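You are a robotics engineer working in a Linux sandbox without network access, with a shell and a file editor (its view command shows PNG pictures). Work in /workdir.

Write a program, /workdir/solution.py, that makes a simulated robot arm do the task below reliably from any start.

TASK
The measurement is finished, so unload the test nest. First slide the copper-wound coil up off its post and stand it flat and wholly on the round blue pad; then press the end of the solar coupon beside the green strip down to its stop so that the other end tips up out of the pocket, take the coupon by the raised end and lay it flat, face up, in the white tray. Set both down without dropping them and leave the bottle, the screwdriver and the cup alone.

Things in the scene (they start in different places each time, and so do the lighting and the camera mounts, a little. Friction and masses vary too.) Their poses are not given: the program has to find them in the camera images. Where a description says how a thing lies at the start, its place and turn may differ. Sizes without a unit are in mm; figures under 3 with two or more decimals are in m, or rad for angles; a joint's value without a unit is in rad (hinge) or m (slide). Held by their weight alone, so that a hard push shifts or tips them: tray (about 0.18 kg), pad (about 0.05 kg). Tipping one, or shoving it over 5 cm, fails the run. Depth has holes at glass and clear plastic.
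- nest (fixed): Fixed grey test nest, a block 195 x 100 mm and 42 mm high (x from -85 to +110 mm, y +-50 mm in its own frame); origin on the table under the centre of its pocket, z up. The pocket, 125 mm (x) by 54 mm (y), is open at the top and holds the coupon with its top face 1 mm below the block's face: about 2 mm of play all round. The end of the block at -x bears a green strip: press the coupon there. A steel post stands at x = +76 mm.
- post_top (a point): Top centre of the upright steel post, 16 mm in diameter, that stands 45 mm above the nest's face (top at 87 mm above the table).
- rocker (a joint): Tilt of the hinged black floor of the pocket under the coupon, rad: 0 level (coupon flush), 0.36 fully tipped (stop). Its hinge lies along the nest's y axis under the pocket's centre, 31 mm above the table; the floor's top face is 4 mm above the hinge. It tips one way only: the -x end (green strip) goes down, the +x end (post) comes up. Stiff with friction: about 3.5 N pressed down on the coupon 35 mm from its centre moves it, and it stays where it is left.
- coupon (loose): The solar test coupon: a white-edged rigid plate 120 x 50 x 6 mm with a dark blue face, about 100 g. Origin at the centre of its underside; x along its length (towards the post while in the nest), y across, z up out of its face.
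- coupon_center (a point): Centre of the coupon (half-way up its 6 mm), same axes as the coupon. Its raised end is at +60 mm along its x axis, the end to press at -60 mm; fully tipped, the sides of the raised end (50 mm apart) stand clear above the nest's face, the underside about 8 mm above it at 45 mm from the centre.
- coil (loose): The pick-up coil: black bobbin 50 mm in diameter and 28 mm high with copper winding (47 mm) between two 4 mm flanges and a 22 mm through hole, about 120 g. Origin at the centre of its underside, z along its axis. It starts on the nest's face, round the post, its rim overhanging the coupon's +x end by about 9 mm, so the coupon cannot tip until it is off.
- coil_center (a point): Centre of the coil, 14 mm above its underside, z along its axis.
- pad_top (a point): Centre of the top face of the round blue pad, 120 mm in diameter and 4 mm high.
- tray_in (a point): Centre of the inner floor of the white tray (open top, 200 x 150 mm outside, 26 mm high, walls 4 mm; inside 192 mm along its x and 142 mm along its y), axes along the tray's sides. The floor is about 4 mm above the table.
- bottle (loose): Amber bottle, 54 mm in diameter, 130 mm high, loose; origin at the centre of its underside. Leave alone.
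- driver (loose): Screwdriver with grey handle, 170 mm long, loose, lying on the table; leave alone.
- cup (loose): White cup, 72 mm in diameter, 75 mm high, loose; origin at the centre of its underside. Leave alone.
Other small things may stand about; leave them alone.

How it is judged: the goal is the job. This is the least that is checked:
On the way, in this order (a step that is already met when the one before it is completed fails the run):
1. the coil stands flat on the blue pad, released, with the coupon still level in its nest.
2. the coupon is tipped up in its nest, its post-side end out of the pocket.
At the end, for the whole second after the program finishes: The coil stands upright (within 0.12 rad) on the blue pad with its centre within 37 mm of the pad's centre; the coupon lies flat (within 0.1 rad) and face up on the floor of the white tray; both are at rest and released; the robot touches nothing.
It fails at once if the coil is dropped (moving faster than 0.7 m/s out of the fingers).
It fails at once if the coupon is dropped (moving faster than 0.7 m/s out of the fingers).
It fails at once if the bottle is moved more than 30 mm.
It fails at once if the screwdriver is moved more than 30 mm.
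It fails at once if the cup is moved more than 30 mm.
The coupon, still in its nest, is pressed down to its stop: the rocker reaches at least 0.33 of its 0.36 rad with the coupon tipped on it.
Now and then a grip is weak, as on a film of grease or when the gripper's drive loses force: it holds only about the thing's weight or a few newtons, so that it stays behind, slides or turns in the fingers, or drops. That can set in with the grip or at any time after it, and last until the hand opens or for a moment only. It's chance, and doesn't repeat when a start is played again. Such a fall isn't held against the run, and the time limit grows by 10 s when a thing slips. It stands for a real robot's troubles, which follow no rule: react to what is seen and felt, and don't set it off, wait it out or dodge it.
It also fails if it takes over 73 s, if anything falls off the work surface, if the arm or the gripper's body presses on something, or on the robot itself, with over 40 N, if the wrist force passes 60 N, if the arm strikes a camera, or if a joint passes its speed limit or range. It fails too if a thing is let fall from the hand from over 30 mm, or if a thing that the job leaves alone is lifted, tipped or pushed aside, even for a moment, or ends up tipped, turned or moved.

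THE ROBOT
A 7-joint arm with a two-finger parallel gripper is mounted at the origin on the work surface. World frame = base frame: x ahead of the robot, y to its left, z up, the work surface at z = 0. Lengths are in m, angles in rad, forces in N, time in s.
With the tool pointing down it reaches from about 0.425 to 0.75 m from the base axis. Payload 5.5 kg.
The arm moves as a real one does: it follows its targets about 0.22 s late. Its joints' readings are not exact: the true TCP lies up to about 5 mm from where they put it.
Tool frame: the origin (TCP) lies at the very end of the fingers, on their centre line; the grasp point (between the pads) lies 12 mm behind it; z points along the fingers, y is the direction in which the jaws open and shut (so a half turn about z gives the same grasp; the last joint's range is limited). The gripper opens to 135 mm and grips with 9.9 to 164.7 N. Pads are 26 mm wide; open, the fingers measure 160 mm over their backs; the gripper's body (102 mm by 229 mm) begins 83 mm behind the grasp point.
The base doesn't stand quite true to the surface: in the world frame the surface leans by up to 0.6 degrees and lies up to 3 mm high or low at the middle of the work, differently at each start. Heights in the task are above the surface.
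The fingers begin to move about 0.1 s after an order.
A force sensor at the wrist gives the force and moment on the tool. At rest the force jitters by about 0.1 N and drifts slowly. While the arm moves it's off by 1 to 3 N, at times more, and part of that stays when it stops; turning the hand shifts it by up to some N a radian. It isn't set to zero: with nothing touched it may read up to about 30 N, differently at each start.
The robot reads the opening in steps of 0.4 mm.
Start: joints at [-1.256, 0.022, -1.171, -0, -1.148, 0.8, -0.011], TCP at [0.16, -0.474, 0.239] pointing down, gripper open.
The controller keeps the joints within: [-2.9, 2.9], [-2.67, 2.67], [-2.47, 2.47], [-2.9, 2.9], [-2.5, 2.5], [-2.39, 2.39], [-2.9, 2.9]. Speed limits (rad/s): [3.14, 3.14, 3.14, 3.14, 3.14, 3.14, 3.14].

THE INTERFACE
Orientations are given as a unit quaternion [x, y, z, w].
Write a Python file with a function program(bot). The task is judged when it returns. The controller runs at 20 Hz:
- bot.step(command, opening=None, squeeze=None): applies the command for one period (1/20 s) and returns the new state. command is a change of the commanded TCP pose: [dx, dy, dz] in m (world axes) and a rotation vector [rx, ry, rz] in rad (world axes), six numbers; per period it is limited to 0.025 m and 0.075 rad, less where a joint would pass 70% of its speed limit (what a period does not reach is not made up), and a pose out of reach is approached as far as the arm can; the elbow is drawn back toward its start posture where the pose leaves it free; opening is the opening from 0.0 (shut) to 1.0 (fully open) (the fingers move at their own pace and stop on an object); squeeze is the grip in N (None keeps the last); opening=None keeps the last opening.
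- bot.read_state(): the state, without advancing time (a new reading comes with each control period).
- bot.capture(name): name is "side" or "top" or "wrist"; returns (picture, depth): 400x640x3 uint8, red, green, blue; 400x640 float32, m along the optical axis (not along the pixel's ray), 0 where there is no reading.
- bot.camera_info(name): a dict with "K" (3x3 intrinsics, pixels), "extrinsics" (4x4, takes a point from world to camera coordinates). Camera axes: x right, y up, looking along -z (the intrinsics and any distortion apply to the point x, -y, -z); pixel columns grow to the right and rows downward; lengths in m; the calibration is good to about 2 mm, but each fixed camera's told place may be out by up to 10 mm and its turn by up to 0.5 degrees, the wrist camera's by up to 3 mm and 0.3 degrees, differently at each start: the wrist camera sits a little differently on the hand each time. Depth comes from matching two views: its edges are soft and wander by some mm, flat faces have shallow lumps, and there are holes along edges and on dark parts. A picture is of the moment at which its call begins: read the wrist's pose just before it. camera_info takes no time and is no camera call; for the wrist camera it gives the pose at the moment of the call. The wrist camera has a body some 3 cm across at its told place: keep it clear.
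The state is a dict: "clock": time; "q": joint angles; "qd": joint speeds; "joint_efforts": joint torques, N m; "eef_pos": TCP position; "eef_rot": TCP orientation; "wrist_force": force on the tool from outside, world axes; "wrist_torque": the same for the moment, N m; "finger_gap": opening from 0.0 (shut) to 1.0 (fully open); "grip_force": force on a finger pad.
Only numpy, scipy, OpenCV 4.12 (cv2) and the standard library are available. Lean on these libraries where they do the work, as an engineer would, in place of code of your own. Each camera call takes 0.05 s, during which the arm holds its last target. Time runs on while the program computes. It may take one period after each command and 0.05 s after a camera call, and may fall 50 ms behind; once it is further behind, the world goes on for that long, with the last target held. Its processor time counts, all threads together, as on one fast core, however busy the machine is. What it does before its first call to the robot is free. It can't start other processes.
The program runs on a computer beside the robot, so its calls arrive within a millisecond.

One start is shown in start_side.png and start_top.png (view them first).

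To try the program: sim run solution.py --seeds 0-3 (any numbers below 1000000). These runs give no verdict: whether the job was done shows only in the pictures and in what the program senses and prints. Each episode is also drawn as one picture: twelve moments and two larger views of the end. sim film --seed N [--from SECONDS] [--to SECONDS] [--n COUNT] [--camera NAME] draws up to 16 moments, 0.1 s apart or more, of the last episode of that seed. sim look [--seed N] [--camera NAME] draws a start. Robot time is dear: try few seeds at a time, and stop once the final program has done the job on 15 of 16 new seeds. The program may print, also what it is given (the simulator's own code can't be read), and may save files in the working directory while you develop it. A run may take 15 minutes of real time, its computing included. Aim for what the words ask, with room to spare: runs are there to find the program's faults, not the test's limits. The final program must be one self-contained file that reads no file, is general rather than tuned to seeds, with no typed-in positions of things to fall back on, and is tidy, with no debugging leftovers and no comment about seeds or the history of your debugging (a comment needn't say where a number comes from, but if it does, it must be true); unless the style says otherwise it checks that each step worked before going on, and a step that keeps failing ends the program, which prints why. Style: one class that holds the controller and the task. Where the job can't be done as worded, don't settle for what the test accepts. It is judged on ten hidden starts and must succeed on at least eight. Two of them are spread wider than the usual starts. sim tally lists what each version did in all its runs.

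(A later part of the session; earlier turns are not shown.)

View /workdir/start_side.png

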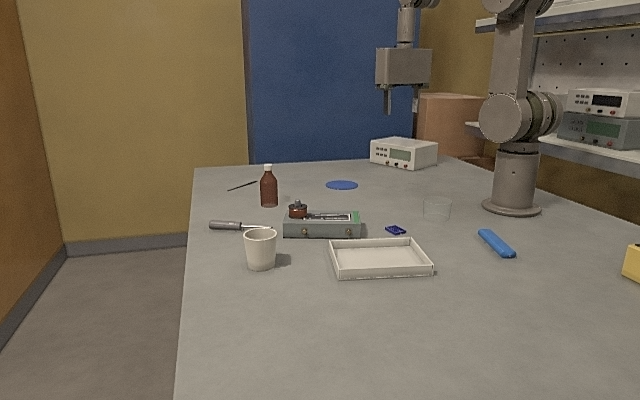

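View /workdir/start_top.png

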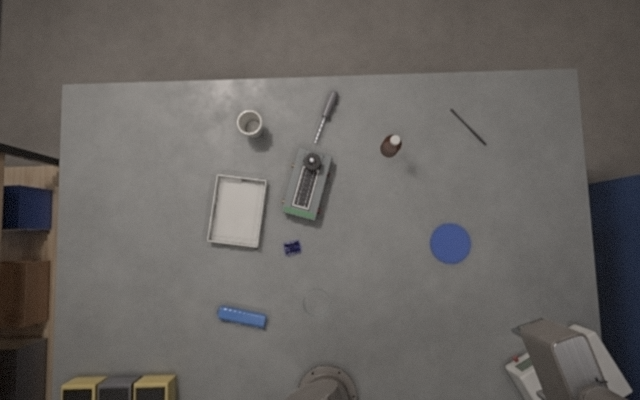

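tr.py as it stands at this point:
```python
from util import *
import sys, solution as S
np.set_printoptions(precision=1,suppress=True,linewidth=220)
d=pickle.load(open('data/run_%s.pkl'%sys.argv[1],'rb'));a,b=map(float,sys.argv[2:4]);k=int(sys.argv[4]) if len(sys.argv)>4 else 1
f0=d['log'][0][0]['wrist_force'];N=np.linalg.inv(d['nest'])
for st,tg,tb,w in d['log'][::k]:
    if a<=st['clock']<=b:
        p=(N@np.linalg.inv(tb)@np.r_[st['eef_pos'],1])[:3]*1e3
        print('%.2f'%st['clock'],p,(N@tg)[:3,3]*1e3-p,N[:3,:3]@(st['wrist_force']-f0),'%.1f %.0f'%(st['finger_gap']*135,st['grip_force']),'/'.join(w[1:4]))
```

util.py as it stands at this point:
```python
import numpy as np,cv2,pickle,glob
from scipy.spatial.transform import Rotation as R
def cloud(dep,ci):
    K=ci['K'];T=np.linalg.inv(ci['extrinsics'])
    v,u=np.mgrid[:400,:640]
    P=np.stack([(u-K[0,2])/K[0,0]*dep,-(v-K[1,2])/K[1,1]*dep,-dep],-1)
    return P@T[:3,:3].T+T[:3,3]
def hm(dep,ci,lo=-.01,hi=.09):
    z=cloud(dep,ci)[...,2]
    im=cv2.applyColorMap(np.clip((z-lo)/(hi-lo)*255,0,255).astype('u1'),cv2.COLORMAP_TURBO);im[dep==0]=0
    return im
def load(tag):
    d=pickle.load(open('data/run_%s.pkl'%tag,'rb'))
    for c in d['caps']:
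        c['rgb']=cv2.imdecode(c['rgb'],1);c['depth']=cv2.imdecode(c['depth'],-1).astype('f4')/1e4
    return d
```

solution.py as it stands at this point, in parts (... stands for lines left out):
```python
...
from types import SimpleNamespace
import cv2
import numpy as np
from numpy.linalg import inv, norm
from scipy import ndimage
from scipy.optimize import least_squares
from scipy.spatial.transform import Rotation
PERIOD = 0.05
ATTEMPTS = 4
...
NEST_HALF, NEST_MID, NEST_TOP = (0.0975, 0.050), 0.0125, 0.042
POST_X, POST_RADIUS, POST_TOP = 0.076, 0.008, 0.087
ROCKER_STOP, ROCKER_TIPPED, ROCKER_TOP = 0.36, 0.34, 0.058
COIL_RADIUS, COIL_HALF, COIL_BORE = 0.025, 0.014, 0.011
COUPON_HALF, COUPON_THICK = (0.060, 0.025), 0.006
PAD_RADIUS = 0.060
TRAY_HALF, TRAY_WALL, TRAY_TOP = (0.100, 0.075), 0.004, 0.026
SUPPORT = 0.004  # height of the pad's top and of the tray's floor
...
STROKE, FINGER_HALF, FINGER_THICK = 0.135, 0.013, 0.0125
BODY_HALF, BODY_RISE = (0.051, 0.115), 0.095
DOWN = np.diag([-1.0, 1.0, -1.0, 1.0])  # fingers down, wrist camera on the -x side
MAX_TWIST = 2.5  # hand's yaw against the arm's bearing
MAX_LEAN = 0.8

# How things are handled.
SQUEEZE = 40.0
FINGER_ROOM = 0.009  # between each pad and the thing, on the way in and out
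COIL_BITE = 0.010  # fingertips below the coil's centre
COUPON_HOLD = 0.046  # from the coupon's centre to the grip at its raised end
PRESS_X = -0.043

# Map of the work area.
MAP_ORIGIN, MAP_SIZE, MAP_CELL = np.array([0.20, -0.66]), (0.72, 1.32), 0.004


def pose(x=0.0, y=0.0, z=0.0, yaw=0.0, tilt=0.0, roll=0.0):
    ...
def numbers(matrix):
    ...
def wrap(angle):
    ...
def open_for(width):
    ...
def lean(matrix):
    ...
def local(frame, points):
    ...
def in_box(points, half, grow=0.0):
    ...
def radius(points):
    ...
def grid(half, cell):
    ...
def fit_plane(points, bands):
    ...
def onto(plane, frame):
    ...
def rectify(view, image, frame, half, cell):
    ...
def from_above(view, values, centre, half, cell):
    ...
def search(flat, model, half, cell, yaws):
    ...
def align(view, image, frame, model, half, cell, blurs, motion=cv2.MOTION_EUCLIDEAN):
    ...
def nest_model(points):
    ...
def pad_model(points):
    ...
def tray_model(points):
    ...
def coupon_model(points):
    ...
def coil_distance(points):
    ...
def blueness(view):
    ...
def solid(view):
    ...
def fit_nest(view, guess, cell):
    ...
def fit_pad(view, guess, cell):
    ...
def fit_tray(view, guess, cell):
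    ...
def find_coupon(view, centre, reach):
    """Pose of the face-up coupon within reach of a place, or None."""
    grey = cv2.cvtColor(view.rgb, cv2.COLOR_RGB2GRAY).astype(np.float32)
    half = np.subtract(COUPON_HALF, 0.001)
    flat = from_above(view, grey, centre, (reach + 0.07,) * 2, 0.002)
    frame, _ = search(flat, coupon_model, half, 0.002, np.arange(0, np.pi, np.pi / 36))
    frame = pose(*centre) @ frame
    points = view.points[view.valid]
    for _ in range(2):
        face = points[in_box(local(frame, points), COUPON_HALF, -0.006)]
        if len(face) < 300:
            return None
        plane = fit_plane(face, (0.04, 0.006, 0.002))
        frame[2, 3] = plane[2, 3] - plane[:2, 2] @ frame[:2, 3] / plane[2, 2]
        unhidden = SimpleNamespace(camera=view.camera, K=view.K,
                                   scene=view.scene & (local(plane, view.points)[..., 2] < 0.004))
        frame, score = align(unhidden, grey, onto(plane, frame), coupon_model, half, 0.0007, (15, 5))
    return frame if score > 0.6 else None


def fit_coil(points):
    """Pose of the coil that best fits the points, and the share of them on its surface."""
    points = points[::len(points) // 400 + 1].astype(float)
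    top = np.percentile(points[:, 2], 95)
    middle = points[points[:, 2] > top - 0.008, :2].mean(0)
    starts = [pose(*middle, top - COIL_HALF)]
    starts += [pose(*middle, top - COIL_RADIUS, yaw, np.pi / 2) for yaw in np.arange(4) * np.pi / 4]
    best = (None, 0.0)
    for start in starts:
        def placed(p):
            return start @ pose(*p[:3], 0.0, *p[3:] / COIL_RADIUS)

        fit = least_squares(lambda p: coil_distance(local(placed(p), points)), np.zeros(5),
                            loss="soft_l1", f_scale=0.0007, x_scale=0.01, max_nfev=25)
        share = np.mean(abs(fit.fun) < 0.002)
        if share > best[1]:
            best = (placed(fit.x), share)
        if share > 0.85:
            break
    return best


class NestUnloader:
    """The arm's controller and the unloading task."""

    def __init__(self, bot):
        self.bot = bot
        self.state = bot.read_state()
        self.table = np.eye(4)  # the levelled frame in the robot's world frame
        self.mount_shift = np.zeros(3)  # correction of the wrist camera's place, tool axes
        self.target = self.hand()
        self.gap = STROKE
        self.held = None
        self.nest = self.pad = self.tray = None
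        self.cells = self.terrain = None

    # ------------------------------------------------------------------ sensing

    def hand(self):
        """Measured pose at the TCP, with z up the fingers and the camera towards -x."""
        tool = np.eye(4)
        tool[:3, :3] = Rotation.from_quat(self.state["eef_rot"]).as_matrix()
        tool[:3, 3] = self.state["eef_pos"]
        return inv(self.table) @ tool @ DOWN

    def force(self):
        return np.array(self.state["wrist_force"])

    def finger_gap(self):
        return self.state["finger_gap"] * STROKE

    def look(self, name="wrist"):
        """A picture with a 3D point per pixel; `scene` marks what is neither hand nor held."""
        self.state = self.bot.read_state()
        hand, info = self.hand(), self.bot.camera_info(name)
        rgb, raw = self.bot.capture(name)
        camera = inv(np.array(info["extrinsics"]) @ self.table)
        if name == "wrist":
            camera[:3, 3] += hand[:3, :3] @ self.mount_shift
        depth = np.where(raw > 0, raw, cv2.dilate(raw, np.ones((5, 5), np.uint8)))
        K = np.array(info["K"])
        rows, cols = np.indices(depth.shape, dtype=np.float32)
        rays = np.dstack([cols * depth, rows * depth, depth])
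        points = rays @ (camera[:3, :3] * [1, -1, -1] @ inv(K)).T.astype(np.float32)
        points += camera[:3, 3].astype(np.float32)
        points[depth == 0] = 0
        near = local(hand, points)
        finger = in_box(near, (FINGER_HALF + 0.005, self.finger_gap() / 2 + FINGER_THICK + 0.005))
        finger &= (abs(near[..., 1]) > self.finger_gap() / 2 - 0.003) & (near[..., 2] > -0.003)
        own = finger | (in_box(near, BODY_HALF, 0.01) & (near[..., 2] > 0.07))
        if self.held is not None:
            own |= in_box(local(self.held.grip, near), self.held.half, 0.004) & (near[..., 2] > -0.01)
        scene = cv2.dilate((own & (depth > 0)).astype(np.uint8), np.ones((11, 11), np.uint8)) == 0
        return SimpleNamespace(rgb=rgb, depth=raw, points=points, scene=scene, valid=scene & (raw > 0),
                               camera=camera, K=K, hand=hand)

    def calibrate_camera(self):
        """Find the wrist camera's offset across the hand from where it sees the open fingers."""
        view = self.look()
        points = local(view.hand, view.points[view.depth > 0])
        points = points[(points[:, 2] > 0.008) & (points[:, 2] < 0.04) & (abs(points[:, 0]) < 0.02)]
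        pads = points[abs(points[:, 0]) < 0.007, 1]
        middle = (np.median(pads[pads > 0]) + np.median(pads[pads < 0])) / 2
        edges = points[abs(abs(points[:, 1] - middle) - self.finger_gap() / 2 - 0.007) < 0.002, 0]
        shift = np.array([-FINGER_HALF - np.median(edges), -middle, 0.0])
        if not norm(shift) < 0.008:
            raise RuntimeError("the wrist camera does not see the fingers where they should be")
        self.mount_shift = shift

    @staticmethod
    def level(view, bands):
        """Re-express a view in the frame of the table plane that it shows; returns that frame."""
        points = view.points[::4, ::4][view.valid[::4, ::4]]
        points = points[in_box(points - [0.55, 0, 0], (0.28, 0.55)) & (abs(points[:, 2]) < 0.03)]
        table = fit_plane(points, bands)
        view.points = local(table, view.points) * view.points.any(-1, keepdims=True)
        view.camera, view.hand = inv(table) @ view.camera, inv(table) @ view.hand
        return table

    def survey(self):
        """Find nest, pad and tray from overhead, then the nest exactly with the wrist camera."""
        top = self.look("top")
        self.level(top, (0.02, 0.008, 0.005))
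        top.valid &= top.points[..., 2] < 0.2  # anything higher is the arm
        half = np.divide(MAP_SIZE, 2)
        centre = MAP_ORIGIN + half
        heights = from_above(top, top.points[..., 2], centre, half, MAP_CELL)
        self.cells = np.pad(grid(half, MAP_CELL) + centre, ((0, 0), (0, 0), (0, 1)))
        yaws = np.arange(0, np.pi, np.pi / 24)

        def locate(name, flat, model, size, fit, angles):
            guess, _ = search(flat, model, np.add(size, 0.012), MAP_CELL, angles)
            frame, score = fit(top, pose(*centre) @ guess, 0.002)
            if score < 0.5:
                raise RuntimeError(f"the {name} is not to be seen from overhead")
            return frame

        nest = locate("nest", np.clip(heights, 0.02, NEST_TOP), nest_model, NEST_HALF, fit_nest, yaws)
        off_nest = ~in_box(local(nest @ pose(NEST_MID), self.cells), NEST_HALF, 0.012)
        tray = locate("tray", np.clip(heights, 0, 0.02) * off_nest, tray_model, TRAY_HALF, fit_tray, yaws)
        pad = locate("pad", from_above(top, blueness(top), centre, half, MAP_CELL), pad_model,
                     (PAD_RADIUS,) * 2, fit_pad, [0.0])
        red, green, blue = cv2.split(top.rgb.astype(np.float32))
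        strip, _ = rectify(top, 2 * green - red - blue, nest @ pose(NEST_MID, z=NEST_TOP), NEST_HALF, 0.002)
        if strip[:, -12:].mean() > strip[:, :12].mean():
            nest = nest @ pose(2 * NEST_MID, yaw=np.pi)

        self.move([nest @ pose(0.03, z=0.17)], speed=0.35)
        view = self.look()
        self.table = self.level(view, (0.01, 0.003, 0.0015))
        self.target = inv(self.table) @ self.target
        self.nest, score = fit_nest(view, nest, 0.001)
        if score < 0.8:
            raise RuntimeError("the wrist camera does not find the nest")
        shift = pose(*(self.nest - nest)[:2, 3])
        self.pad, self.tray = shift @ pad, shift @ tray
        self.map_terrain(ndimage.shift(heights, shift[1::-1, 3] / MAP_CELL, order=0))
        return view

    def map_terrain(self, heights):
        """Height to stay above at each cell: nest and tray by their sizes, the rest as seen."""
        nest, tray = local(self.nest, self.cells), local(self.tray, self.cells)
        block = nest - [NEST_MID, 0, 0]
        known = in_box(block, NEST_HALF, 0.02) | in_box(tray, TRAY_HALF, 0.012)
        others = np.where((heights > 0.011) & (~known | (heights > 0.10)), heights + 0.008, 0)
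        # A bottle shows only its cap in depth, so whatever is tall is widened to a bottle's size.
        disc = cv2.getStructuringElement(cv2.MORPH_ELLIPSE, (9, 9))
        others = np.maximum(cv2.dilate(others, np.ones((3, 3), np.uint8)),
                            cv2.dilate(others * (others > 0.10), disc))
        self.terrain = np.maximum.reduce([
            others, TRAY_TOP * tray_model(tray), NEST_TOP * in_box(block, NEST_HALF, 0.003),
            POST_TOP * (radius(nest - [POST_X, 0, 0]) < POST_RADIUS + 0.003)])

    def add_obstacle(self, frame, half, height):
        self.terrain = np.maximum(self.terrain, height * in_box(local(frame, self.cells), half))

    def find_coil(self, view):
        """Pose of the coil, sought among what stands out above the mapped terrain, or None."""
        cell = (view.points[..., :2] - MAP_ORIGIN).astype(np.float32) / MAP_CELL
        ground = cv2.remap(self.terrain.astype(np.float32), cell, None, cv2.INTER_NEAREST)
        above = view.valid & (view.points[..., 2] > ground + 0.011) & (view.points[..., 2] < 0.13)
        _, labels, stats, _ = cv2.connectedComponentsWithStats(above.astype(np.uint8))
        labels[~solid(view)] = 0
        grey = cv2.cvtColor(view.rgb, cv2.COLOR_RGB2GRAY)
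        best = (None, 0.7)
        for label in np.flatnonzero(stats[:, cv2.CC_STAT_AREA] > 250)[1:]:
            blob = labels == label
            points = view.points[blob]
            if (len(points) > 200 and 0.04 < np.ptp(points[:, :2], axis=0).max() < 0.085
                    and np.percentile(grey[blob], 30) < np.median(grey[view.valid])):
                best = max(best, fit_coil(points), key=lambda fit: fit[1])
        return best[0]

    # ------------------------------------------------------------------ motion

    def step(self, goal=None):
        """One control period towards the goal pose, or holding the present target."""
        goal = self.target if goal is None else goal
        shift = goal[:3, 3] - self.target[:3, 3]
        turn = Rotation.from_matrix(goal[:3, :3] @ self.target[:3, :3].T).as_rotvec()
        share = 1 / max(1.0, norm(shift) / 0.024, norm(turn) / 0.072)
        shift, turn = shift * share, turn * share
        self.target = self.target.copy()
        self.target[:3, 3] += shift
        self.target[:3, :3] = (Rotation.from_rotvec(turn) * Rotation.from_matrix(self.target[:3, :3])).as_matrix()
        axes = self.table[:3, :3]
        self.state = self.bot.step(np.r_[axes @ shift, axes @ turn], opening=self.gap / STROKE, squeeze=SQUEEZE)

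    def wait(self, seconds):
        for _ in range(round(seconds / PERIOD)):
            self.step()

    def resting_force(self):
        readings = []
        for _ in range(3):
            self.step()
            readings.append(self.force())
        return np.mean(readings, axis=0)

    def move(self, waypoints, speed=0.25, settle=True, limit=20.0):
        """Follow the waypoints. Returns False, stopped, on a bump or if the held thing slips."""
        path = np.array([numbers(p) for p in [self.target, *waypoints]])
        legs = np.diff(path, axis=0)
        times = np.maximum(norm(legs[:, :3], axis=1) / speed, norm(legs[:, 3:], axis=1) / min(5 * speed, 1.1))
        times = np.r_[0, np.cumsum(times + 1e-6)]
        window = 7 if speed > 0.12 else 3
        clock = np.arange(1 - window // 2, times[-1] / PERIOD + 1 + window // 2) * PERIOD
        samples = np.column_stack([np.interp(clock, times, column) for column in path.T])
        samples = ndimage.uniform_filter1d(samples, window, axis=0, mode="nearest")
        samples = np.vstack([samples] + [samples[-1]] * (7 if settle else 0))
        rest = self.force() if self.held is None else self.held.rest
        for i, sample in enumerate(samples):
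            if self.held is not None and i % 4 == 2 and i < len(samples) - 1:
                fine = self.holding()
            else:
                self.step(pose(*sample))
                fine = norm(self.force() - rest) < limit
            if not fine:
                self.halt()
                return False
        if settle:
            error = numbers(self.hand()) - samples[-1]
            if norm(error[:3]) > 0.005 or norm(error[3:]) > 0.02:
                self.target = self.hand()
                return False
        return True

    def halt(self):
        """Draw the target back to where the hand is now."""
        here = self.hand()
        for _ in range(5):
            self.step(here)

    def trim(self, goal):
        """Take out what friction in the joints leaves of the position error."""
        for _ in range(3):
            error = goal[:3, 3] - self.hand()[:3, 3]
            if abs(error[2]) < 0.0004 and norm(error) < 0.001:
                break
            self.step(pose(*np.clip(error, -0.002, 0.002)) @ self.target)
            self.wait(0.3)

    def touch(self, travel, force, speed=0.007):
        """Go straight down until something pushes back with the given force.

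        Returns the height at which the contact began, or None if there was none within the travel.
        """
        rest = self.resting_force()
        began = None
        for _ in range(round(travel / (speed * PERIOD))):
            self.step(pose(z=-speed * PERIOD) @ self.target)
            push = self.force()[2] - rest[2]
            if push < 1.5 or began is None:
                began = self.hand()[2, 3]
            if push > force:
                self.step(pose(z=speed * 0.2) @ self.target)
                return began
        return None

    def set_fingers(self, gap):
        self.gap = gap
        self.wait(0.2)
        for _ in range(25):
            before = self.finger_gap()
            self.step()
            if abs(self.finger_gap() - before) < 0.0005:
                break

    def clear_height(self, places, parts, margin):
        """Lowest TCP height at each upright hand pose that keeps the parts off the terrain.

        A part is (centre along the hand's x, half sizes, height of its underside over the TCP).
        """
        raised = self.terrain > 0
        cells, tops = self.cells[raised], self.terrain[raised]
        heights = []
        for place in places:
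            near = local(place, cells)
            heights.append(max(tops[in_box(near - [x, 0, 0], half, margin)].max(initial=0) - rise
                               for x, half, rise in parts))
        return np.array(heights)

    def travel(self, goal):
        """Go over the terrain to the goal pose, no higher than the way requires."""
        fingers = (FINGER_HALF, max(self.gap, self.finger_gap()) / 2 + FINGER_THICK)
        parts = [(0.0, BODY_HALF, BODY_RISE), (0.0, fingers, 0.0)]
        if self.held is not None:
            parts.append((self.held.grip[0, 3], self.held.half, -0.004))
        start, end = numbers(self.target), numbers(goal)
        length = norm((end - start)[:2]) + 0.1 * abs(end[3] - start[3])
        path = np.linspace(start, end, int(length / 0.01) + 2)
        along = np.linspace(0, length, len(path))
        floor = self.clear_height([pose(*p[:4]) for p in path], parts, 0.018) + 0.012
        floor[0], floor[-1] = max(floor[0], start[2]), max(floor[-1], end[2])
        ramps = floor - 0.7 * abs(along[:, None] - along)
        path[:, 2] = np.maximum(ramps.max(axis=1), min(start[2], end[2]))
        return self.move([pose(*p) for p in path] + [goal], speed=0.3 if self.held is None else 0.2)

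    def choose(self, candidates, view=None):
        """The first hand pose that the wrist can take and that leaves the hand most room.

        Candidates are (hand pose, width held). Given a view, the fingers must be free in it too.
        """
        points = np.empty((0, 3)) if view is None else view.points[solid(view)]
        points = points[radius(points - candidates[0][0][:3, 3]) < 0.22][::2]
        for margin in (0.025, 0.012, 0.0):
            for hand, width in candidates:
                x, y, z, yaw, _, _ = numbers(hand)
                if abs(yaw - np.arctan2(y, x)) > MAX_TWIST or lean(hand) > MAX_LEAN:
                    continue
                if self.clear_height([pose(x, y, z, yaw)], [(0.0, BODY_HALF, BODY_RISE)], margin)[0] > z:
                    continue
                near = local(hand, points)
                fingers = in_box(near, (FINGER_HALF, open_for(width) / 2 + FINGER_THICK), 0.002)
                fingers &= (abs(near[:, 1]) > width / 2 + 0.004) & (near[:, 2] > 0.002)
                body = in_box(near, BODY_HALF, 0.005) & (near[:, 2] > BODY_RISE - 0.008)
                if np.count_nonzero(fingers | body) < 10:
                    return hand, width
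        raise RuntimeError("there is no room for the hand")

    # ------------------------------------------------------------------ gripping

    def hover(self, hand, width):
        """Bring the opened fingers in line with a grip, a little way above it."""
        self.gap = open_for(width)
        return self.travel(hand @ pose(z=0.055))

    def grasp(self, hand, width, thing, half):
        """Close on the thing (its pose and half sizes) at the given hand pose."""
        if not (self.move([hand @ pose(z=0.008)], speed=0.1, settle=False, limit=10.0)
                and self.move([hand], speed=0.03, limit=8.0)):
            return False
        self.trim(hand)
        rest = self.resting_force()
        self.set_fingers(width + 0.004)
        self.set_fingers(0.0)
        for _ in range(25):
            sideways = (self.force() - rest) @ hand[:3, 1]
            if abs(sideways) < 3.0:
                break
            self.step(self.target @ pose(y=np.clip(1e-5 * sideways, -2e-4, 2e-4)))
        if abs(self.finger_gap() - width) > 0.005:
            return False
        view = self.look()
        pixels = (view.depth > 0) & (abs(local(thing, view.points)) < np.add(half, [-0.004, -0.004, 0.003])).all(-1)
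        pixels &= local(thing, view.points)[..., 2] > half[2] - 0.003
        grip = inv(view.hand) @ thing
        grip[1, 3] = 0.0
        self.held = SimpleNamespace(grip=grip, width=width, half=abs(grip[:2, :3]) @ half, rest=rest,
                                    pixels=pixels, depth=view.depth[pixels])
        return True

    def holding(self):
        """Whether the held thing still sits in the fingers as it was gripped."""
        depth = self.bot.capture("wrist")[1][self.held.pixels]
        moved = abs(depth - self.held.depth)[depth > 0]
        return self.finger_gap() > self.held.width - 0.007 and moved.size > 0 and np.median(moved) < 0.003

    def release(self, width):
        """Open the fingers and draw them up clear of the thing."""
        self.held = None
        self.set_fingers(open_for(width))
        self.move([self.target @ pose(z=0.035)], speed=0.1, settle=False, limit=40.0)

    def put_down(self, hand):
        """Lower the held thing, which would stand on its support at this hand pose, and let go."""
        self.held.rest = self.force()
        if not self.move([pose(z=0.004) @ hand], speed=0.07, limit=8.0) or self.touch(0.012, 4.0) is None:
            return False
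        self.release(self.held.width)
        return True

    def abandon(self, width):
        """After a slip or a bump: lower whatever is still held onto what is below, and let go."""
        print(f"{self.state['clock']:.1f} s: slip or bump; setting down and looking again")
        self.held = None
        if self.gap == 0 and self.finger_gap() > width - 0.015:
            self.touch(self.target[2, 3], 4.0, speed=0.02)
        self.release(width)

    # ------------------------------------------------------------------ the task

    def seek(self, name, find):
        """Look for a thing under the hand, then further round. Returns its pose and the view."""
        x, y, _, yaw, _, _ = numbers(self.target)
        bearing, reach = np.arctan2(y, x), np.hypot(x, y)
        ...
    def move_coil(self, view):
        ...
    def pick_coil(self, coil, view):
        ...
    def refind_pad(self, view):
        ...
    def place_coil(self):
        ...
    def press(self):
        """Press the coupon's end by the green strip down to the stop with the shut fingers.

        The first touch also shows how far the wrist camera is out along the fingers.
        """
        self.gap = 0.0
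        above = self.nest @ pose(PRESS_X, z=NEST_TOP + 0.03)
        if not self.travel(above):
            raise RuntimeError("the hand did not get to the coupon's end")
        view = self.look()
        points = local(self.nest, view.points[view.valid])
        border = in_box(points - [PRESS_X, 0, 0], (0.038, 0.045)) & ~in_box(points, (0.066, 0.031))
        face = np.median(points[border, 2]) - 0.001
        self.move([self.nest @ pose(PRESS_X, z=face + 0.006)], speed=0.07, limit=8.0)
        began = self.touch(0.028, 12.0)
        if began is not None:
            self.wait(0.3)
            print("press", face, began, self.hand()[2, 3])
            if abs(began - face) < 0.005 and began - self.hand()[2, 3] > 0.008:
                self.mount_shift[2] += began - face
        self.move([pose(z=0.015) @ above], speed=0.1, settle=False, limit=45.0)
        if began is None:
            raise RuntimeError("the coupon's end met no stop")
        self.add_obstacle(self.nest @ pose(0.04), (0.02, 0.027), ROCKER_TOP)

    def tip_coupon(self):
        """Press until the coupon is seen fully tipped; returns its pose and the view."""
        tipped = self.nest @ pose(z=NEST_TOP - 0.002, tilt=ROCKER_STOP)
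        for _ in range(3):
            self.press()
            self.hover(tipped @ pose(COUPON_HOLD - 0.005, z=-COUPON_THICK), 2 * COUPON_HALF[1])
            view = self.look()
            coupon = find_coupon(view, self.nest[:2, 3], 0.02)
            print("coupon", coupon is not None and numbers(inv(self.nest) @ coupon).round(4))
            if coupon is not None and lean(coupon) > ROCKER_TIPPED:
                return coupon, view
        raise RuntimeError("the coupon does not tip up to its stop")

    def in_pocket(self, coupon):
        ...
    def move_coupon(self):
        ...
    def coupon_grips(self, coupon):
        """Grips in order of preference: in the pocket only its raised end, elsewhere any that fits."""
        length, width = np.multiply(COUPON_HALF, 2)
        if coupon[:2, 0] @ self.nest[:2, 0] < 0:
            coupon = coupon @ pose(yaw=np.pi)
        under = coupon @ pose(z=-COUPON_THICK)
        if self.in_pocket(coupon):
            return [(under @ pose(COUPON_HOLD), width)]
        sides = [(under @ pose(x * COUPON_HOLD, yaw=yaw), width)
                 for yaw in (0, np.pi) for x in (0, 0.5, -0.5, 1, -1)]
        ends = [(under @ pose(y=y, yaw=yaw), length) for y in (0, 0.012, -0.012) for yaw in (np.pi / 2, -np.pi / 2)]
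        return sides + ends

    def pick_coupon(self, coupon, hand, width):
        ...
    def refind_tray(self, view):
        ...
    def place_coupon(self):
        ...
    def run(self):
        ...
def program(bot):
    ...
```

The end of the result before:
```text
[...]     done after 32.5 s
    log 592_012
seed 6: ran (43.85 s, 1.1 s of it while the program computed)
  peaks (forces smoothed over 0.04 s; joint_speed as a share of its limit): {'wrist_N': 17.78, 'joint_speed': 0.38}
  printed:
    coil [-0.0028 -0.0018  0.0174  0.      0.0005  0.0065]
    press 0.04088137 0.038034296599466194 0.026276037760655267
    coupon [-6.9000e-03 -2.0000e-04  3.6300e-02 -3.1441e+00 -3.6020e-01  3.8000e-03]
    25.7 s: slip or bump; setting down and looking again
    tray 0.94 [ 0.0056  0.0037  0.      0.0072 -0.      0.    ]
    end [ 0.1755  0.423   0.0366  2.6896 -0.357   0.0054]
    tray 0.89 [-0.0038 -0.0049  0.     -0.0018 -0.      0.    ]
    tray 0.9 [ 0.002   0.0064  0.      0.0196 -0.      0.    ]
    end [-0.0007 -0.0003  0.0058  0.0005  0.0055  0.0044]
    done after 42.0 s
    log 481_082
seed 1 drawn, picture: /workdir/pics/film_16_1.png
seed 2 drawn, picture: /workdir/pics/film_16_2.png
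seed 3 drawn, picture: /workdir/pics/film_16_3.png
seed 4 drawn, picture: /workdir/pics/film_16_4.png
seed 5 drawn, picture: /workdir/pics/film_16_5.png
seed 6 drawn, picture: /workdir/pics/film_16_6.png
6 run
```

```bash
cd /workdir; python3 tr.py 491_077 28 33 2; echo;python3 tr.py 609_062 25.3 27.3; echo; python3 tr.py 481_082 24.6 26.3; python3 -c "
from util import *
e=load('491_077')
I=[c['rgb'] for c in e['caps'] if c['where'][1] in('place_coupon','seek')][-2:]
cv2.imwrite('m.png',np.hstack(I)[...,::-1])"
```

View /workdir/m.png

```text
28.13 [ 219.8 -333.    40.2] [-0.  -1.4 -0.6] [-0.3  1.1 -1.1] 49.4 40 move/travel/place_coupon
28.28 [ 220.3 -333.5   40.2] [-0.5 -0.9 -1.8] [-0.5  1.3 -1. ] 49.4 40 move/put_down/place_coupon
28.43 [ 220.2 -333.8   39.4] [ -0.5  -1.2 -10.3] [-0.2  1.5 -1.1] 49.4 40 move/put_down/place_coupon
28.53 [ 220.2 -334.2   38.2] [ -0.5  -1.1 -16.1] [-0.2  1.7 -1. ] 49.4 40 move/put_down/place_coupon
28.68 [ 220.3 -335.4   30.4] [ -0.6  -0.6 -18.8] [ 0.7  1.6 -0.8] 49.4 40 move/put_down/place_coupon
28.83 [ 219.7 -336.5   18.5] [ -0.1   0.4 -10.6] [-0.2  1.7 -1.3] 49.4 40 move/put_down/place_coupon
28.93 [ 219.3 -337.    13.2] [ 0.3  0.8 -5.3] [-0.6  1.7 -1.9] 49.4 40 move/put_down/place_coupon
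29.08 [ 219.3 -337.3    9.9] [ 0.3  1.2 -2. ] [-0.2  1.1 -1.5] 49.4 40 move/put_down/place_coupon
29.18 [ 219.5 -337.4    9.2] [ 0.2  1.3 -1.3] [-0.4  1.2 -1. ] 49.4 40 move/put_down/place_coupon
29.28 [ 219.6 -337.5    8.9] [ 0.   1.4 -1. ] [-0.6  1.2 -1.2] 49.4 40 resting_force/touch/put_down
29.38 [ 219.8 -337.6    8.8] [-0.2  1.4 -1.2] [-0.6  1.2 -1.1] 49.4 40 touch/put_down/place_coupon
29.48 [ 220.1 -337.3    8.6] [-0.5  1.1 -1.7] [-0.3  1.2 -0.9] 49.4 40 touch/put_down/place_coupon
29.58 [ 220.6 -336.8    8.3] [-0.9  0.7 -2.2] [-0.6  1.5 -1.1] 49.4 40 touch/put_down/place_coupon
29.68 [ 220.7 -336.8    7.7] [-1.   0.7 -2.3] [-0.6  1.5 -1. ] 49.4 40 touch/put_down/place_coupon
29.78 [ 220.5 -336.8    6.8] [-0.8  0.6 -2.1] [-0.7  1.5 -1.2] 49.4 40 touch/put_down/place_coupon
29.88 [ 220.5 -336.8    6.1] [-0.9  0.7 -2.1] [-0.8  1.2 -1.3] 49.4 40 touch/put_down/place_coupon
29.98 [ 220.6 -336.8    5.5] [-0.9  0.7 -2.1] [-0.6  1.  -1.1] 49.4 40 touch/put_down/place_coupon
30.08 [ 220.7 -336.9    4.8] [-1.   0.7 -2.2] [-0.6  1.2 -0.9] 49.4 40 touch/put_down/place_coupon
30.18 [ 220.7 -336.9    4.5] [-1.   0.7 -2.5] [-0.1  1.6  6.3] 49.4 43 touch/put_down/place_coupon
30.28 [ 220.7 -336.9    4.4] [-1.   0.7 -1.1] [-1.   1.9 10.6] 49.4 45 wait/set_fingers/release
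30.38 [ 220.9 -337.1    4.4] [-1.2  0.9 -1.1] [-0.2 -2.1 10.1] 53.8 5 wait/set_fingers/release
30.48 [ 220.9 -337.3    4.4] [-1.3  1.1 -1.1] [-0.2 -1.6 10.7] 65.6 5 set_fingers/release/put_down
30.58 [ 220.9 -337.3    4.4] [-1.3  1.2 -1.1] [-0.  -1.6 10.5] 67.8 5 set_fingers/release/put_down
30.68 [ 220.9 -337.3    4.4] [-1.3  1.2  0.6] [-0.2 -1.7 10.6] 67.8 5 move/release/put_down
30.78 [ 220.7 -337.2    4.4] [-1.1  1.   8.9] [ 2.7  0.1 12.8] 67.8 6 move/release/put_down
30.88 [ 220.2 -337.     4.5] [-0.6  0.8 18.9] [1.2 0.7 2.2] 67.8 1 move/release/put_down
30.98 [ 218.7 -336.5    7.2] [ 0.8  0.3 26.1] [-0.7  0.7 -0.6] 67.8 0 move/release/put_down
31.08 [ 217.3 -336.    14.7] [ 2.2 -0.3 23.6] [-1.   1.2 -0.8] 67.8 0 move/release/put_down
31.18 [ 218.4 -336.3   25.2] [ 1.2 -0.  15.3] [-0.7  0.9  0.5] 68.2 0 move/travel/seek
31.28 [ 219.3 -336.5   33. ] [ 0.3  0.2 18.2] [-0.2  1.  -0.2] 68.2 0 move/travel/seek
31.38 [ 219.3 -336.4   41. ] [ 2.5  0.6 28.3] [-0.4  1.3 -0.3] 68.2 0 move/travel/seek
31.48 [ 220.2 -336.6   53.6] [ 7.3  1.8 36.1] [-0.7  1.7 -2.2] 68.2 0 move/travel/seek
31.58 [ 222.8 -337.4   74.1] [10.3  3.5 29.7] [-0.6  0.4  0. ] 68.2 0 move/travel/seek
31.68 [ 226.5 -338.1   93.7] [12.   5.1 15.7] [-0.4  0.5  1.4] 68.2 0 move/travel/seek
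31.78 [ 231.5 -337.5  106.4] [7.8 4.7 3.6] [-0.   0.9  1.6] 68.2 0 move/travel/seek
31.88 [ 235.1 -336.4  112.5] [ 4.1  3.5 -2.5] [-0.4  1.3  0.9] 68.2 0 move/travel/seek
31.98 [ 237.4 -334.7  113. ] [ 1.9  1.9 -3. ] [-0.2  1.6 -0.2] 68.2 0 move/travel/seek
32.08 [ 238.3 -333.2  112. ] [ 0.9  0.4 -2. ] [-0.4  1.3 -0.4] 68.2 0 move/travel/seek

25.32 [37.7 -1.1 47.5] [-0.   0.4 -0.5] [1.4 4.6 1.2] 67.8 0 wait/set_fingers/grasp
25.37 [37.7 -1.1 47.5] [-0.1  0.4 -0.5] [1.3 4.5 1.1] 63.8 0 wait/set_fingers/grasp
25.42 [37.8 -1.1 47.5] [-0.1  0.4 -0.5] [1.2 4.6 1.1] 57.5 0 wait/set_fingers/grasp
25.47 [37.8 -1.1 47.5] [-0.1  0.4 -0.5] [1.2 4.5 1.2] 55.3 0 set_fingers/grasp/pick_coupon
25.52 [37.8 -1.1 47.5] [-0.2  0.4 -0.5] [1.2 4.6 1.1] 54.5 0 set_fingers/grasp/pick_coupon
25.57 [37.9 -1.1 47.5] [-0.2  0.4 -0.5] [1.3 4.6 1.2] 54.2 0 set_fingers/grasp/pick_coupon
25.62 [37.9 -1.1 47.5] [-0.2  0.4 -0.5] [1.4 4.6 1. ] 54.2 0 wait/set_fingers/grasp
25.67 [37.9 -1.1 47.5] [-0.3  0.4 -0.5] [1.4 4.5 1.1] 54.2 0 wait/set_fingers/grasp
25.72 [38.  -1.1 47.5] [-0.3  0.4 -0.5] [1.4 4.3 1.3] 49.8 12 wait/set_fingers/grasp
25.77 [38.  -1.1 47.5] [-0.3  0.4 -0.5] [0.9 5.  1.9] 49.4 40 wait/set_fingers/grasp
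25.82 [38.  -1.1 47.5] [-0.3  0.4 -0.4] [0.6 5.  2.2] 49.4 40 set_fingers/grasp/pick_coupon
25.92 [38.  -1.1 47.4] [-0.1  0.4  0.6] [0.1 4.9 2.8] 49.4 30 move/pick_coupon/move_coupon
25.97 [38.  -1.1 47.4] [0.3 0.5 2.5] [0.8 4.6 1.4] 49.8 9 move/pick_coupon/move_coupon
26.07 [38.  -1.2 47.4] [2.8 0.5 7.8] [0.8 4.6 1.3] 49.8 8 move/pick_coupon/move_coupon
26.12 [38.1 -1.2 47.4] [ 4.5  0.5 10.3] [1.  4.4 1. ] 49.8 8 move/pick_coupon/move_coupon
26.17 [38.3 -1.  48. ] [ 5.9  0.3 12.1] [ 0.   4.8 -0.4] 49.8 8 move/pick_coupon/move_coupon
26.27 [40.3 -0.8 52.7] [ 5.8  0.1 12.9] [1.2 4.  0.4] 49.4 7 move/pick_coupon/move_coupon
26.32 [41.9 -1.1 55.6] [ 4.3  0.4 13. ] [1.6 4.7 0.7] 34.3 0 move/pick_coupon/move_coupon
26.37 [43.5 -1.3 58.8] [ 2.7  0.6 12.8] [0.9 4.6 0.4] 14.7 0 move/pick_coupon/move_coupon
26.47 [46.5 -1.5 65.6] [-3.   0.2 -6.8] [1.3 5.1 0.8] 1.8 0 halt/move/pick_coupon
26.52 [47.4 -1.7 67.4] [-3.9  0.4 -8.6] [2.6 3.9 3.4] 0.7 0 halt/move/pick_coupon
26.57 [47.2 -1.6 67.3] [-3.7  0.4 -8.5] [1.3 4.3 1.7] 0.4 0 halt/move/pick_coupon
26.62 [47.  -1.6 67. ] [-3.4  0.3 -8.2] [2.2 4.3 2.1] 0.4 0 halt/move/pick_coupon
26.67 [45.7 -1.3 65.4] [-2.2  0.1 -6.6] [1.2 4.5 1.2] 0.4 0 halt/move/pick_coupon
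26.72 [44.3 -1.  63.4] [-0.8 -0.2 -4.6] [0.  4.8 0.7] 0.4 0 wait/set_fingers/release
26.77 [43.9 -1.  61.9] [-0.4 -0.3 -3.1] [0.8 4.2 1.4] 0.4 0 wait/set_fingers/release
26.82 [43.8 -1.  60.8] [-0.3 -0.3 -2. ] [0.8 4.2 1.1] 4.8 0 wait/set_fingers/release
26.87 [43.6 -1.  60. ] [-0.  -0.3 -1.2] [1.  4.4 1.1] 12.9 0 wait/set_fingers/release
26.92 [43.4 -0.9 59.3] [ 0.2 -0.3 -0.5] [1.  4.7 1.1] 22.5 0 set_fingers/release/abandon
26.97 [43.2 -0.9 58.8] [ 0.3 -0.3  0. ] [0.9 4.6 0.8] 32.1 0 set_fingers/release/abandon
27.02 [43.1 -0.9 58.4] [ 0.4 -0.4  0.4] [1.1 4.6 0.9] 42.0 0 set_fingers/release/abandon
27.07 [43.  -0.9 58.2] [ 0.5 -0.4  0.6] [1.1 4.6 1.1] 52.3 0 set_fingers/release/abandon
27.12 [43.  -0.9 58. ] [ 0.5 -0.4  0.8] [1.1 4.4 1.1] 61.6 0 set_fingers/release/abandon
27.17 [42.9 -0.9 57.8] [ 0.6 -0.4  1. ] [1.1 4.3 1. ] 65.6 0 set_fingers/release/abandon
27.22 [42.9 -0.9 57.7] [ 0.6 -0.4  1.1] [1.2 4.2 1. ] 67.1 0 set_fingers/release/abandon
27.27 [42.9 -0.9 57.6] [ 0.6 -0.4  1.1] [1.1 4.4 0.9] 67.8 0 set_fingers/release/abandon

24.64 [38.6 -0.5 46.6] [-0.5  0.6 -0.5] [-2.1 -1.2 -0.7] 54.2 0 set_fingers/grasp/pick_coupon
24.69 [38.7 -0.5 46.6] [-0.5  0.6 -0.5] [-2.1 -1.3 -0.7] 54.2 0 wait/set_fingers/grasp
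24.74 [38.7 -0.5 46.5] [-0.5  0.5 -0.5] [-2.2 -1.3 -0.6] 54.2 0 wait/set_fingers/grasp
24.79 [38.7 -0.5 46.5] [-0.6  0.5 -0.5] [-2.2 -0.4 -0.5] 49.8 11 wait/set_fingers/grasp
24.84 [38.7 -0.5 46.5] [-0.6  0.5 -0.5] [-2.4 -1.4 -0.5] 49.4 40 wait/set_fingers/grasp
24.89 [38.7 -0.5 46.5] [-0.6  0.5 -0.5] [-2.3 -1.5 -0.5] 49.4 40 set_fingers/grasp/pick_coupon
24.99 [38.7 -0.5 46.5] [-0.4  0.5  0.5] [-2.2 -1.6 -0.5] 49.4 30 move/pick_coupon/move_coupon
25.04 [38.7 -0.5 46.6] [0.1 0.5 2.4] [-2.2 -1.4 -0.6] 49.8 6 move/pick_coupon/move_coupon
25.14 [38.7 -0.5 46.5] [2.5 0.5 7.8] [-2.2 -1.4 -0.5] 49.8 4 move/pick_coupon/move_coupon
25.19 [38.7 -0.5 46.5] [ 4.1  0.5 10.4] [-2.1 -1.4 -0.5] 49.8 4 move/pick_coupon/move_coupon
25.24 [39.1 -0.2 47.2] [ 5.3  0.2 12.3] [-2.5 -1.1 -2.5] 49.8 4 move/pick_coupon/move_coupon
25.34 [41.6 -0.1 52.3] [ 4.5  0.1 12.7] [-2.2 -1.  -0.7] 49.4 4 move/pick_coupon/move_coupon
25.39 [43.2 -0.2 55.3] [ 2.9  0.3 12.7] [-2.  -1.1 -1. ] 33.5 0 move/pick_coupon/move_coupon
25.44 [44.9 -0.4 58.6] [ 1.1  0.4 12.4] [-2.5 -0.4 -0.6] 14.0 0 move/pick_coupon/move_coupon
25.54 [48.1 -0.4 65.6] [-3.2  0.1 -7. ] [-1.1 -0.9  0.1] 1.8 0 halt/move/pick_coupon
25.59 [48.5 -0.6 67.2] [-3.6  0.2 -8.6] [-1.4 -1.1  1.6] 0.7 0 halt/move/pick_coupon
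25.64 [48.2 -0.8 67. ] [-3.3  0.4 -8.5] [-1.8 -0.4  0.2] 0.4 0 halt/move/pick_coupon
25.69 [48.1 -0.9 66.8] [-3.1  0.5 -8.2] [-1.3 -0.1  0.6] 0.4 0 halt/move/pick_coupon
25.74 [47.  -1.6 65.3] [-2.1  1.2 -6.7] [-2.3 -0.5 -0.7] 0.4 0 halt/move/pick_coupon
25.79 [45.7 -2.5 63.3] [-0.8  2.1 -4.7] [-2.4 -0.8 -0.6] 0.4 0 wait/set_fingers/release
25.84 [45.1 -2.8 61.8] [-0.2  2.5 -3.2] [-2.  -1.  -0.8] 0.4 0 wait/set_fingers/release
25.89 [45.1 -2.8 60.7] [-0.2  2.4 -2.1] [-2.4 -1.  -0.6] 4.8 0 wait/set_fingers/release
25.94 [45.  -2.8 59.9] [-0.1  2.4 -1.3] [-2.3 -1.1 -0.7] 12.9 0 wait/set_fingers/release
25.99 [44.8 -2.9 59.2] [ 0.1  2.5 -0.6] [-2.4 -1.3 -0.5] 22.5 0 set_fingers/release/abandon
26.04 [44.7 -2.9 58.7] [ 0.3  2.5 -0.1] [-2.2 -1.6 -0.6] 32.1 0 set_fingers/release/abandon
26.09 [44.5 -2.6 58.4] [0.5 2.3 0.2] [-2.4 -1.3 -0.8] 42.0 0 set_fingers/release/abandon
26.14 [44.3 -2.4 58.1] [0.6 2.  0.5] [-2.3 -1.2 -1. ] 52.3 0 set_fingers/release/abandon
26.19 [44.1 -2.1 57.9] [0.8 1.7 0.7] [-2.1 -1.  -0.9] 61.6 0 set_fingers/release/abandon
26.24 [44.  -1.9 57.8] [0.9 1.5 0.8] [-2.1 -1.  -0.7] 65.6 0 set_fingers/release/abandon
26.29 [43.9 -1.7 57.7] [1.  1.3 0.9] [-2.2 -1.  -0.7] 67.1 0 set_fingers/release/abandon
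```

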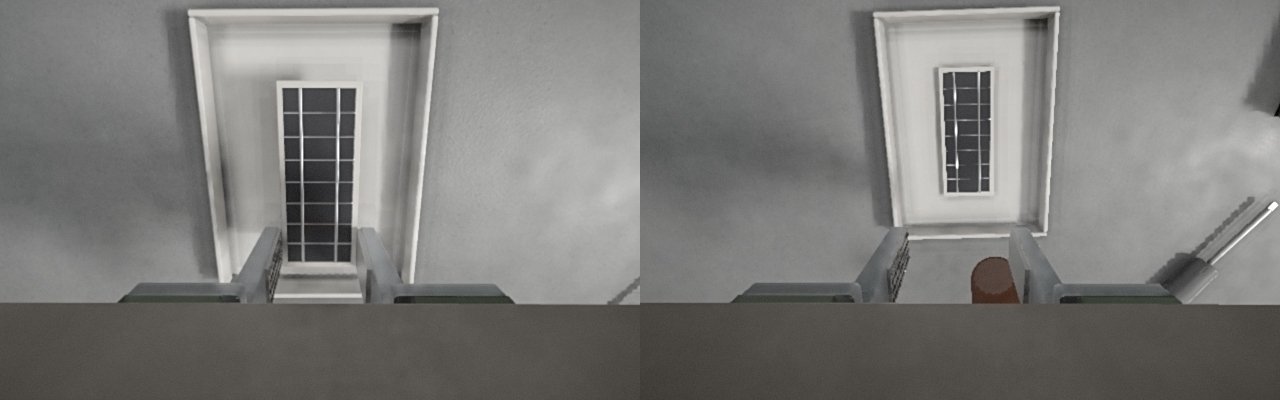

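```bash
cd /workdir; python3 - <<'E'
s=open('solution.py').read()
def rep(a,b):
    global s
    assert s.count(a)>=1,a
    s=s.replace(a,b)
def between(a,b,new):
    global s
    i=s.index(a);j=s.index(b,i);s=s[:i]+new+s[j:]
rep("COIL_BITE = 0.010  # fingertips below the coil's centre\n","COIL_BITE = 0.008  # fingertips below the coil's centre\nCOUPON_BITE = 0.0055  # fingertips below the coupon's face\n")
rep("z=-COUPON_THICK)","z=-COUPON_BITE)")
between("            if self.held is not None and i % 4","        if settle:\n",'''            if self.held is not None and i % 4 == 2 and i < len(samples) - 1:
                if not self.holding():
                    return False
                continue
            self.step(pose(*sample))
            if norm(self.force() - rest) > limit:
                self.halt()
                return False
''')
rep('"""Follow the waypoints. Returns False, stopped, on a bump or if the held thing slips."""','''"""Follow the waypoints, every fourth period going to a look at the held thing, if any.

        Returns False, stopped, on a bump, on a slip or if the arm does not get there.
        """''')
rep("""Go straight down until something pushes back with the given force.

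        Returns the height at which the contact began, or None if there was none within the travel.
""","""Go straight down until something pushes back with the given force, then ease off it.

        Returns the heights at which the contact began and ended, or None if it met nothing.
""")
rep("""                self.step(pose(z=speed * 0.2) @ self.target)
                return began
        return None
""","""                break
        else:
            return None
        ended = self.hand()[2, 3]
        self.step(pose(z=ended - self.target[2, 3]) @ self.target)
        self.wait(0.2)
        for _ in range(20):
            if self.force()[2] - rest[2] < 2.0:
                break
            self.step(pose(z=0.0002) @ self.target)
        return began, ended
""")
between("        began = self.touch(0.028","        self.add_obstacle(self.nest @ pose(0.04)",'''        contact = self.touch(0.028, 12.0)
        self.move([pose(z=0.015) @ above], speed=0.1, settle=False)
        if contact is None:
            raise RuntimeError("the coupon's end met no stop")
        began, ended = contact
        print("press", face, began, ended)
        if abs(began - face) < 0.005 and began - ended > 0.009:
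            self.mount_shift[2] += began - face
            self.table = self.table @ pose(z=began - NEST_TOP + 0.001)
            self.target = pose(z=NEST_TOP - 0.001 - began) @ self.target
''')
between("    def abandon(","    # ------------------------------------------------------------------ the task",'''    def even_spot(self, held):
        """Nearest hand pose under which the thing would lie on one level, and that level."""
        thing = self.target @ held.grip
        if norm((self.target - held.origin)[:2, 3]) < 0.003:
            return self.target, held.origin[2, 3]
        near = radius(self.cells - thing[:3, 3]) < 0.22
        cells, tops = self.cells[near], self.terrain[near]
        footprint = pose(*thing[:2, 3], yaw=numbers(self.target)[3])
        for shift in sorted(grid((0.12, 0.12), 0.01).reshape(-1, 2), key=norm):
            around = local(pose(*shift) @ footprint, cells)
            under = tops[in_box(around, held.half)]
            if not tops[in_box(around, np.add(held.half, (0.008, 0.025)))].any():
                return pose(*shift) @ self.target, SUPPORT
            if held.half.max() > 2 * COIL_RADIUS and NEST_TOP <= under.min() <= under.max() <= ROCKER_TOP:
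                return pose(*shift) @ self.target, ROCKER_TOP
        return self.target, tops.max()

    def abandon(self, width):
        """After a slip or a bump: set down whatever is still in the fingers, and draw back."""
        print(f"{self.state['clock']:.1f} s: slip or bump; letting go and looking again")
        held, self.held = self.held, None
        if held is not None:
            self.set_fingers(0.0)
            if self.finger_gap() > 0.003:
                spot, level = self.even_spot(held)
                self.move([spot, pose(z=min(level + 0.03 - spot[2, 3], 0)) @ spot], speed=0.12, limit=12.0)
            if self.finger_gap() > 0.003:
                self.touch(self.target[2, 3], 10.0, speed=0.012)
            if self.finger_gap() <= 0.003:
                self.move([pose(z=0.02) @ self.target], speed=0.1)
        self.release(width)

''')
rep("rest=rest,\n","rest=rest,\n                                    origin=self.target,\n")
open('solution.py','w').write(s)
E
cat solution.py harness.txt > dev.py; sim run dev.py --seeds 7-12
```

```text
seed 7: ran (36.6 s, 0.75 s of it while the program computed)
  peaks (forces smoothed over 0.04 s; joint_speed as a share of its limit): {'wrist_N': 23.44, 'joint_speed': 0.27}
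  printed:
    coil [-0.0022  0.0001  0.018   0.     -0.0061  0.0044]
    press 0.041445646 0.040713508230032856 0.02916897502627034
    coupon [-0.0074 -0.0004  0.0393  0.0041  0.3605 -0.0074]
    tray 0.96 [ 0.0013 -0.0042  0.      0.0122 -0.      0.    ]
    tray 0.91 [ 0.0001 -0.      0.      0.0006 -0.      0.    ]
    end [-0.0018 -0.0012  0.0078  0.002   0.0004 -0.0013]
    done after 34.8 s
    log 450_023
seed 8: ran (38.3 s, 0.7 s of it while the program computed)
  peaks (forces smoothed over 0.04 s; joint_speed as a share of its limit): {'wrist_N': 21.35, 'joint_speed': 0.33}
  printed:
    coil [-0.0001  0.0002  0.0185  0.      0.0087  0.0087]
    press 0.040813584 0.03901713622703172 0.027432305917856937
    coupon [-0.0066 -0.0014  0.0397  0.001   0.3616  0.001 ]
    tray 0.97 [-0.0027 -0.0037  0.      0.0182 -0.      0.    ]
    tray 0.89 [ 0.0007  0.0009  0.      0.0029 -0.      0.    ]
    end [-0.0023 -0.0015  0.0093  0.0042  0.0014  0.0032]
    done after 36.5 s
    log 405_146
seed 9: ran (36.91 s, 0.66 s of it while the program computed)
  peaks (forces smoothed over 0.04 s; joint_speed as a share of its limit): {'wrist_N': 17.36, 'joint_speed': 0.26}
  printed:
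    coil [-0.0015 -0.0003  0.0174  0.      0.0008 -0.0085]
    press 0.041053656 0.03995792407101104 0.028172537445514796
    coupon [-6.600e-03 -8.000e-04  3.970e-02 -1.000e-04  3.622e-01 -1.000e-04]
    tray 0.98 [ 0.0047 -0.0014  0.      0.0161 -0.      0.    ]
    tray 0.89 [ 0.0001 -0.0005 -0.     -0.0022 -0.      0.    ]
    end [-0.0001 -0.0001  0.0098 -0.0001  0.0031  0.0062]
    done after 35.1 s
    log 520_011
seed 10: ran (38.13 s, 0.63 s of it while the program computed)
  peaks (forces smoothed over 0.04 s; joint_speed as a share of its limit): {'wrist_N': 18.62, 'joint_speed': 0.27}
  printed:
    coil [0.0006 0.0003 0.0169 0.     0.005  0.0077]
    press 0.04108407 0.042441016996997025 0.030529873519181516
    coupon [-7.1000e-03 -5.0000e-04  3.9100e-02 -3.1421e+00 -3.5920e-01  6.9000e-03]
    tray 0.98 [-0.0005 -0.0049 -0.      0.0079 -0.      0.    ]
    tray 0.89 [ 0.0002 -0.0002  0.     -0.0012 -0.      0.    ]
    end [-0.0006 -0.0003  0.0098 -0.0014  0.0011 -0.0012]
    done after 36.4 s
    log 636_044
seed 11: ran (39.05 s, 0.7 s of it while the program computed)
  peaks (forces smoothed over 0.04 s; joint_speed as a share of its limit): {'wrist_N': 19.08, 'joint_speed': 0.28}
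  printed:
    coil [-0.001  -0.0007  0.0197  0.      0.0058  0.0098]
    press 0.041618984 0.042928452661464514 0.031389750552696376
    coupon [-6.8000e-03 -4.0000e-04  3.9300e-02 -3.1411e+00 -3.6030e-01  3.7000e-03]
    tray 0.97 [-0.0049 -0.0066  0.      0.0205 -0.      0.    ]
    tray 0.91 [ 0.0002  0.0001  0.     -0.0015 -0.      0.    ]
    end [-0.0014  0.0004  0.0087  0.0042 -0.0026  0.0006]
    done after 37.2 s
    log 489_096
seed 12: stopped at 23.18 s: the force at the wrist passed 60 N (23.18 s, 0.14 s of it while the program computed)
  peaks (forces smoothed over 0.04 s; joint_speed as a share of its limit): {'wrist_N': 61.08, 'joint_speed': 0.26}
  printed:
    coil [-0.0006  0.001   0.0172  0.     -0.0015 -0.0028]
    press 0.040062625 0.03652070514047729 0.02515984596993523
    log 531_020
seed 7 drawn, picture: /workdir/pics/film_22_7.png
seed 8 drawn, picture: /workdir/pics/film_22_8.png
seed 9 drawn, picture: /workdir/pics/film_22_9.png
seed 10 drawn, picture: /workdir/pics/film_22_10.png
seed 11 drawn, picture: /workdir/pics/film_22_11.png
seed 12 drawn, picture: /workdir/pics/film_22_12.png
6 run
```

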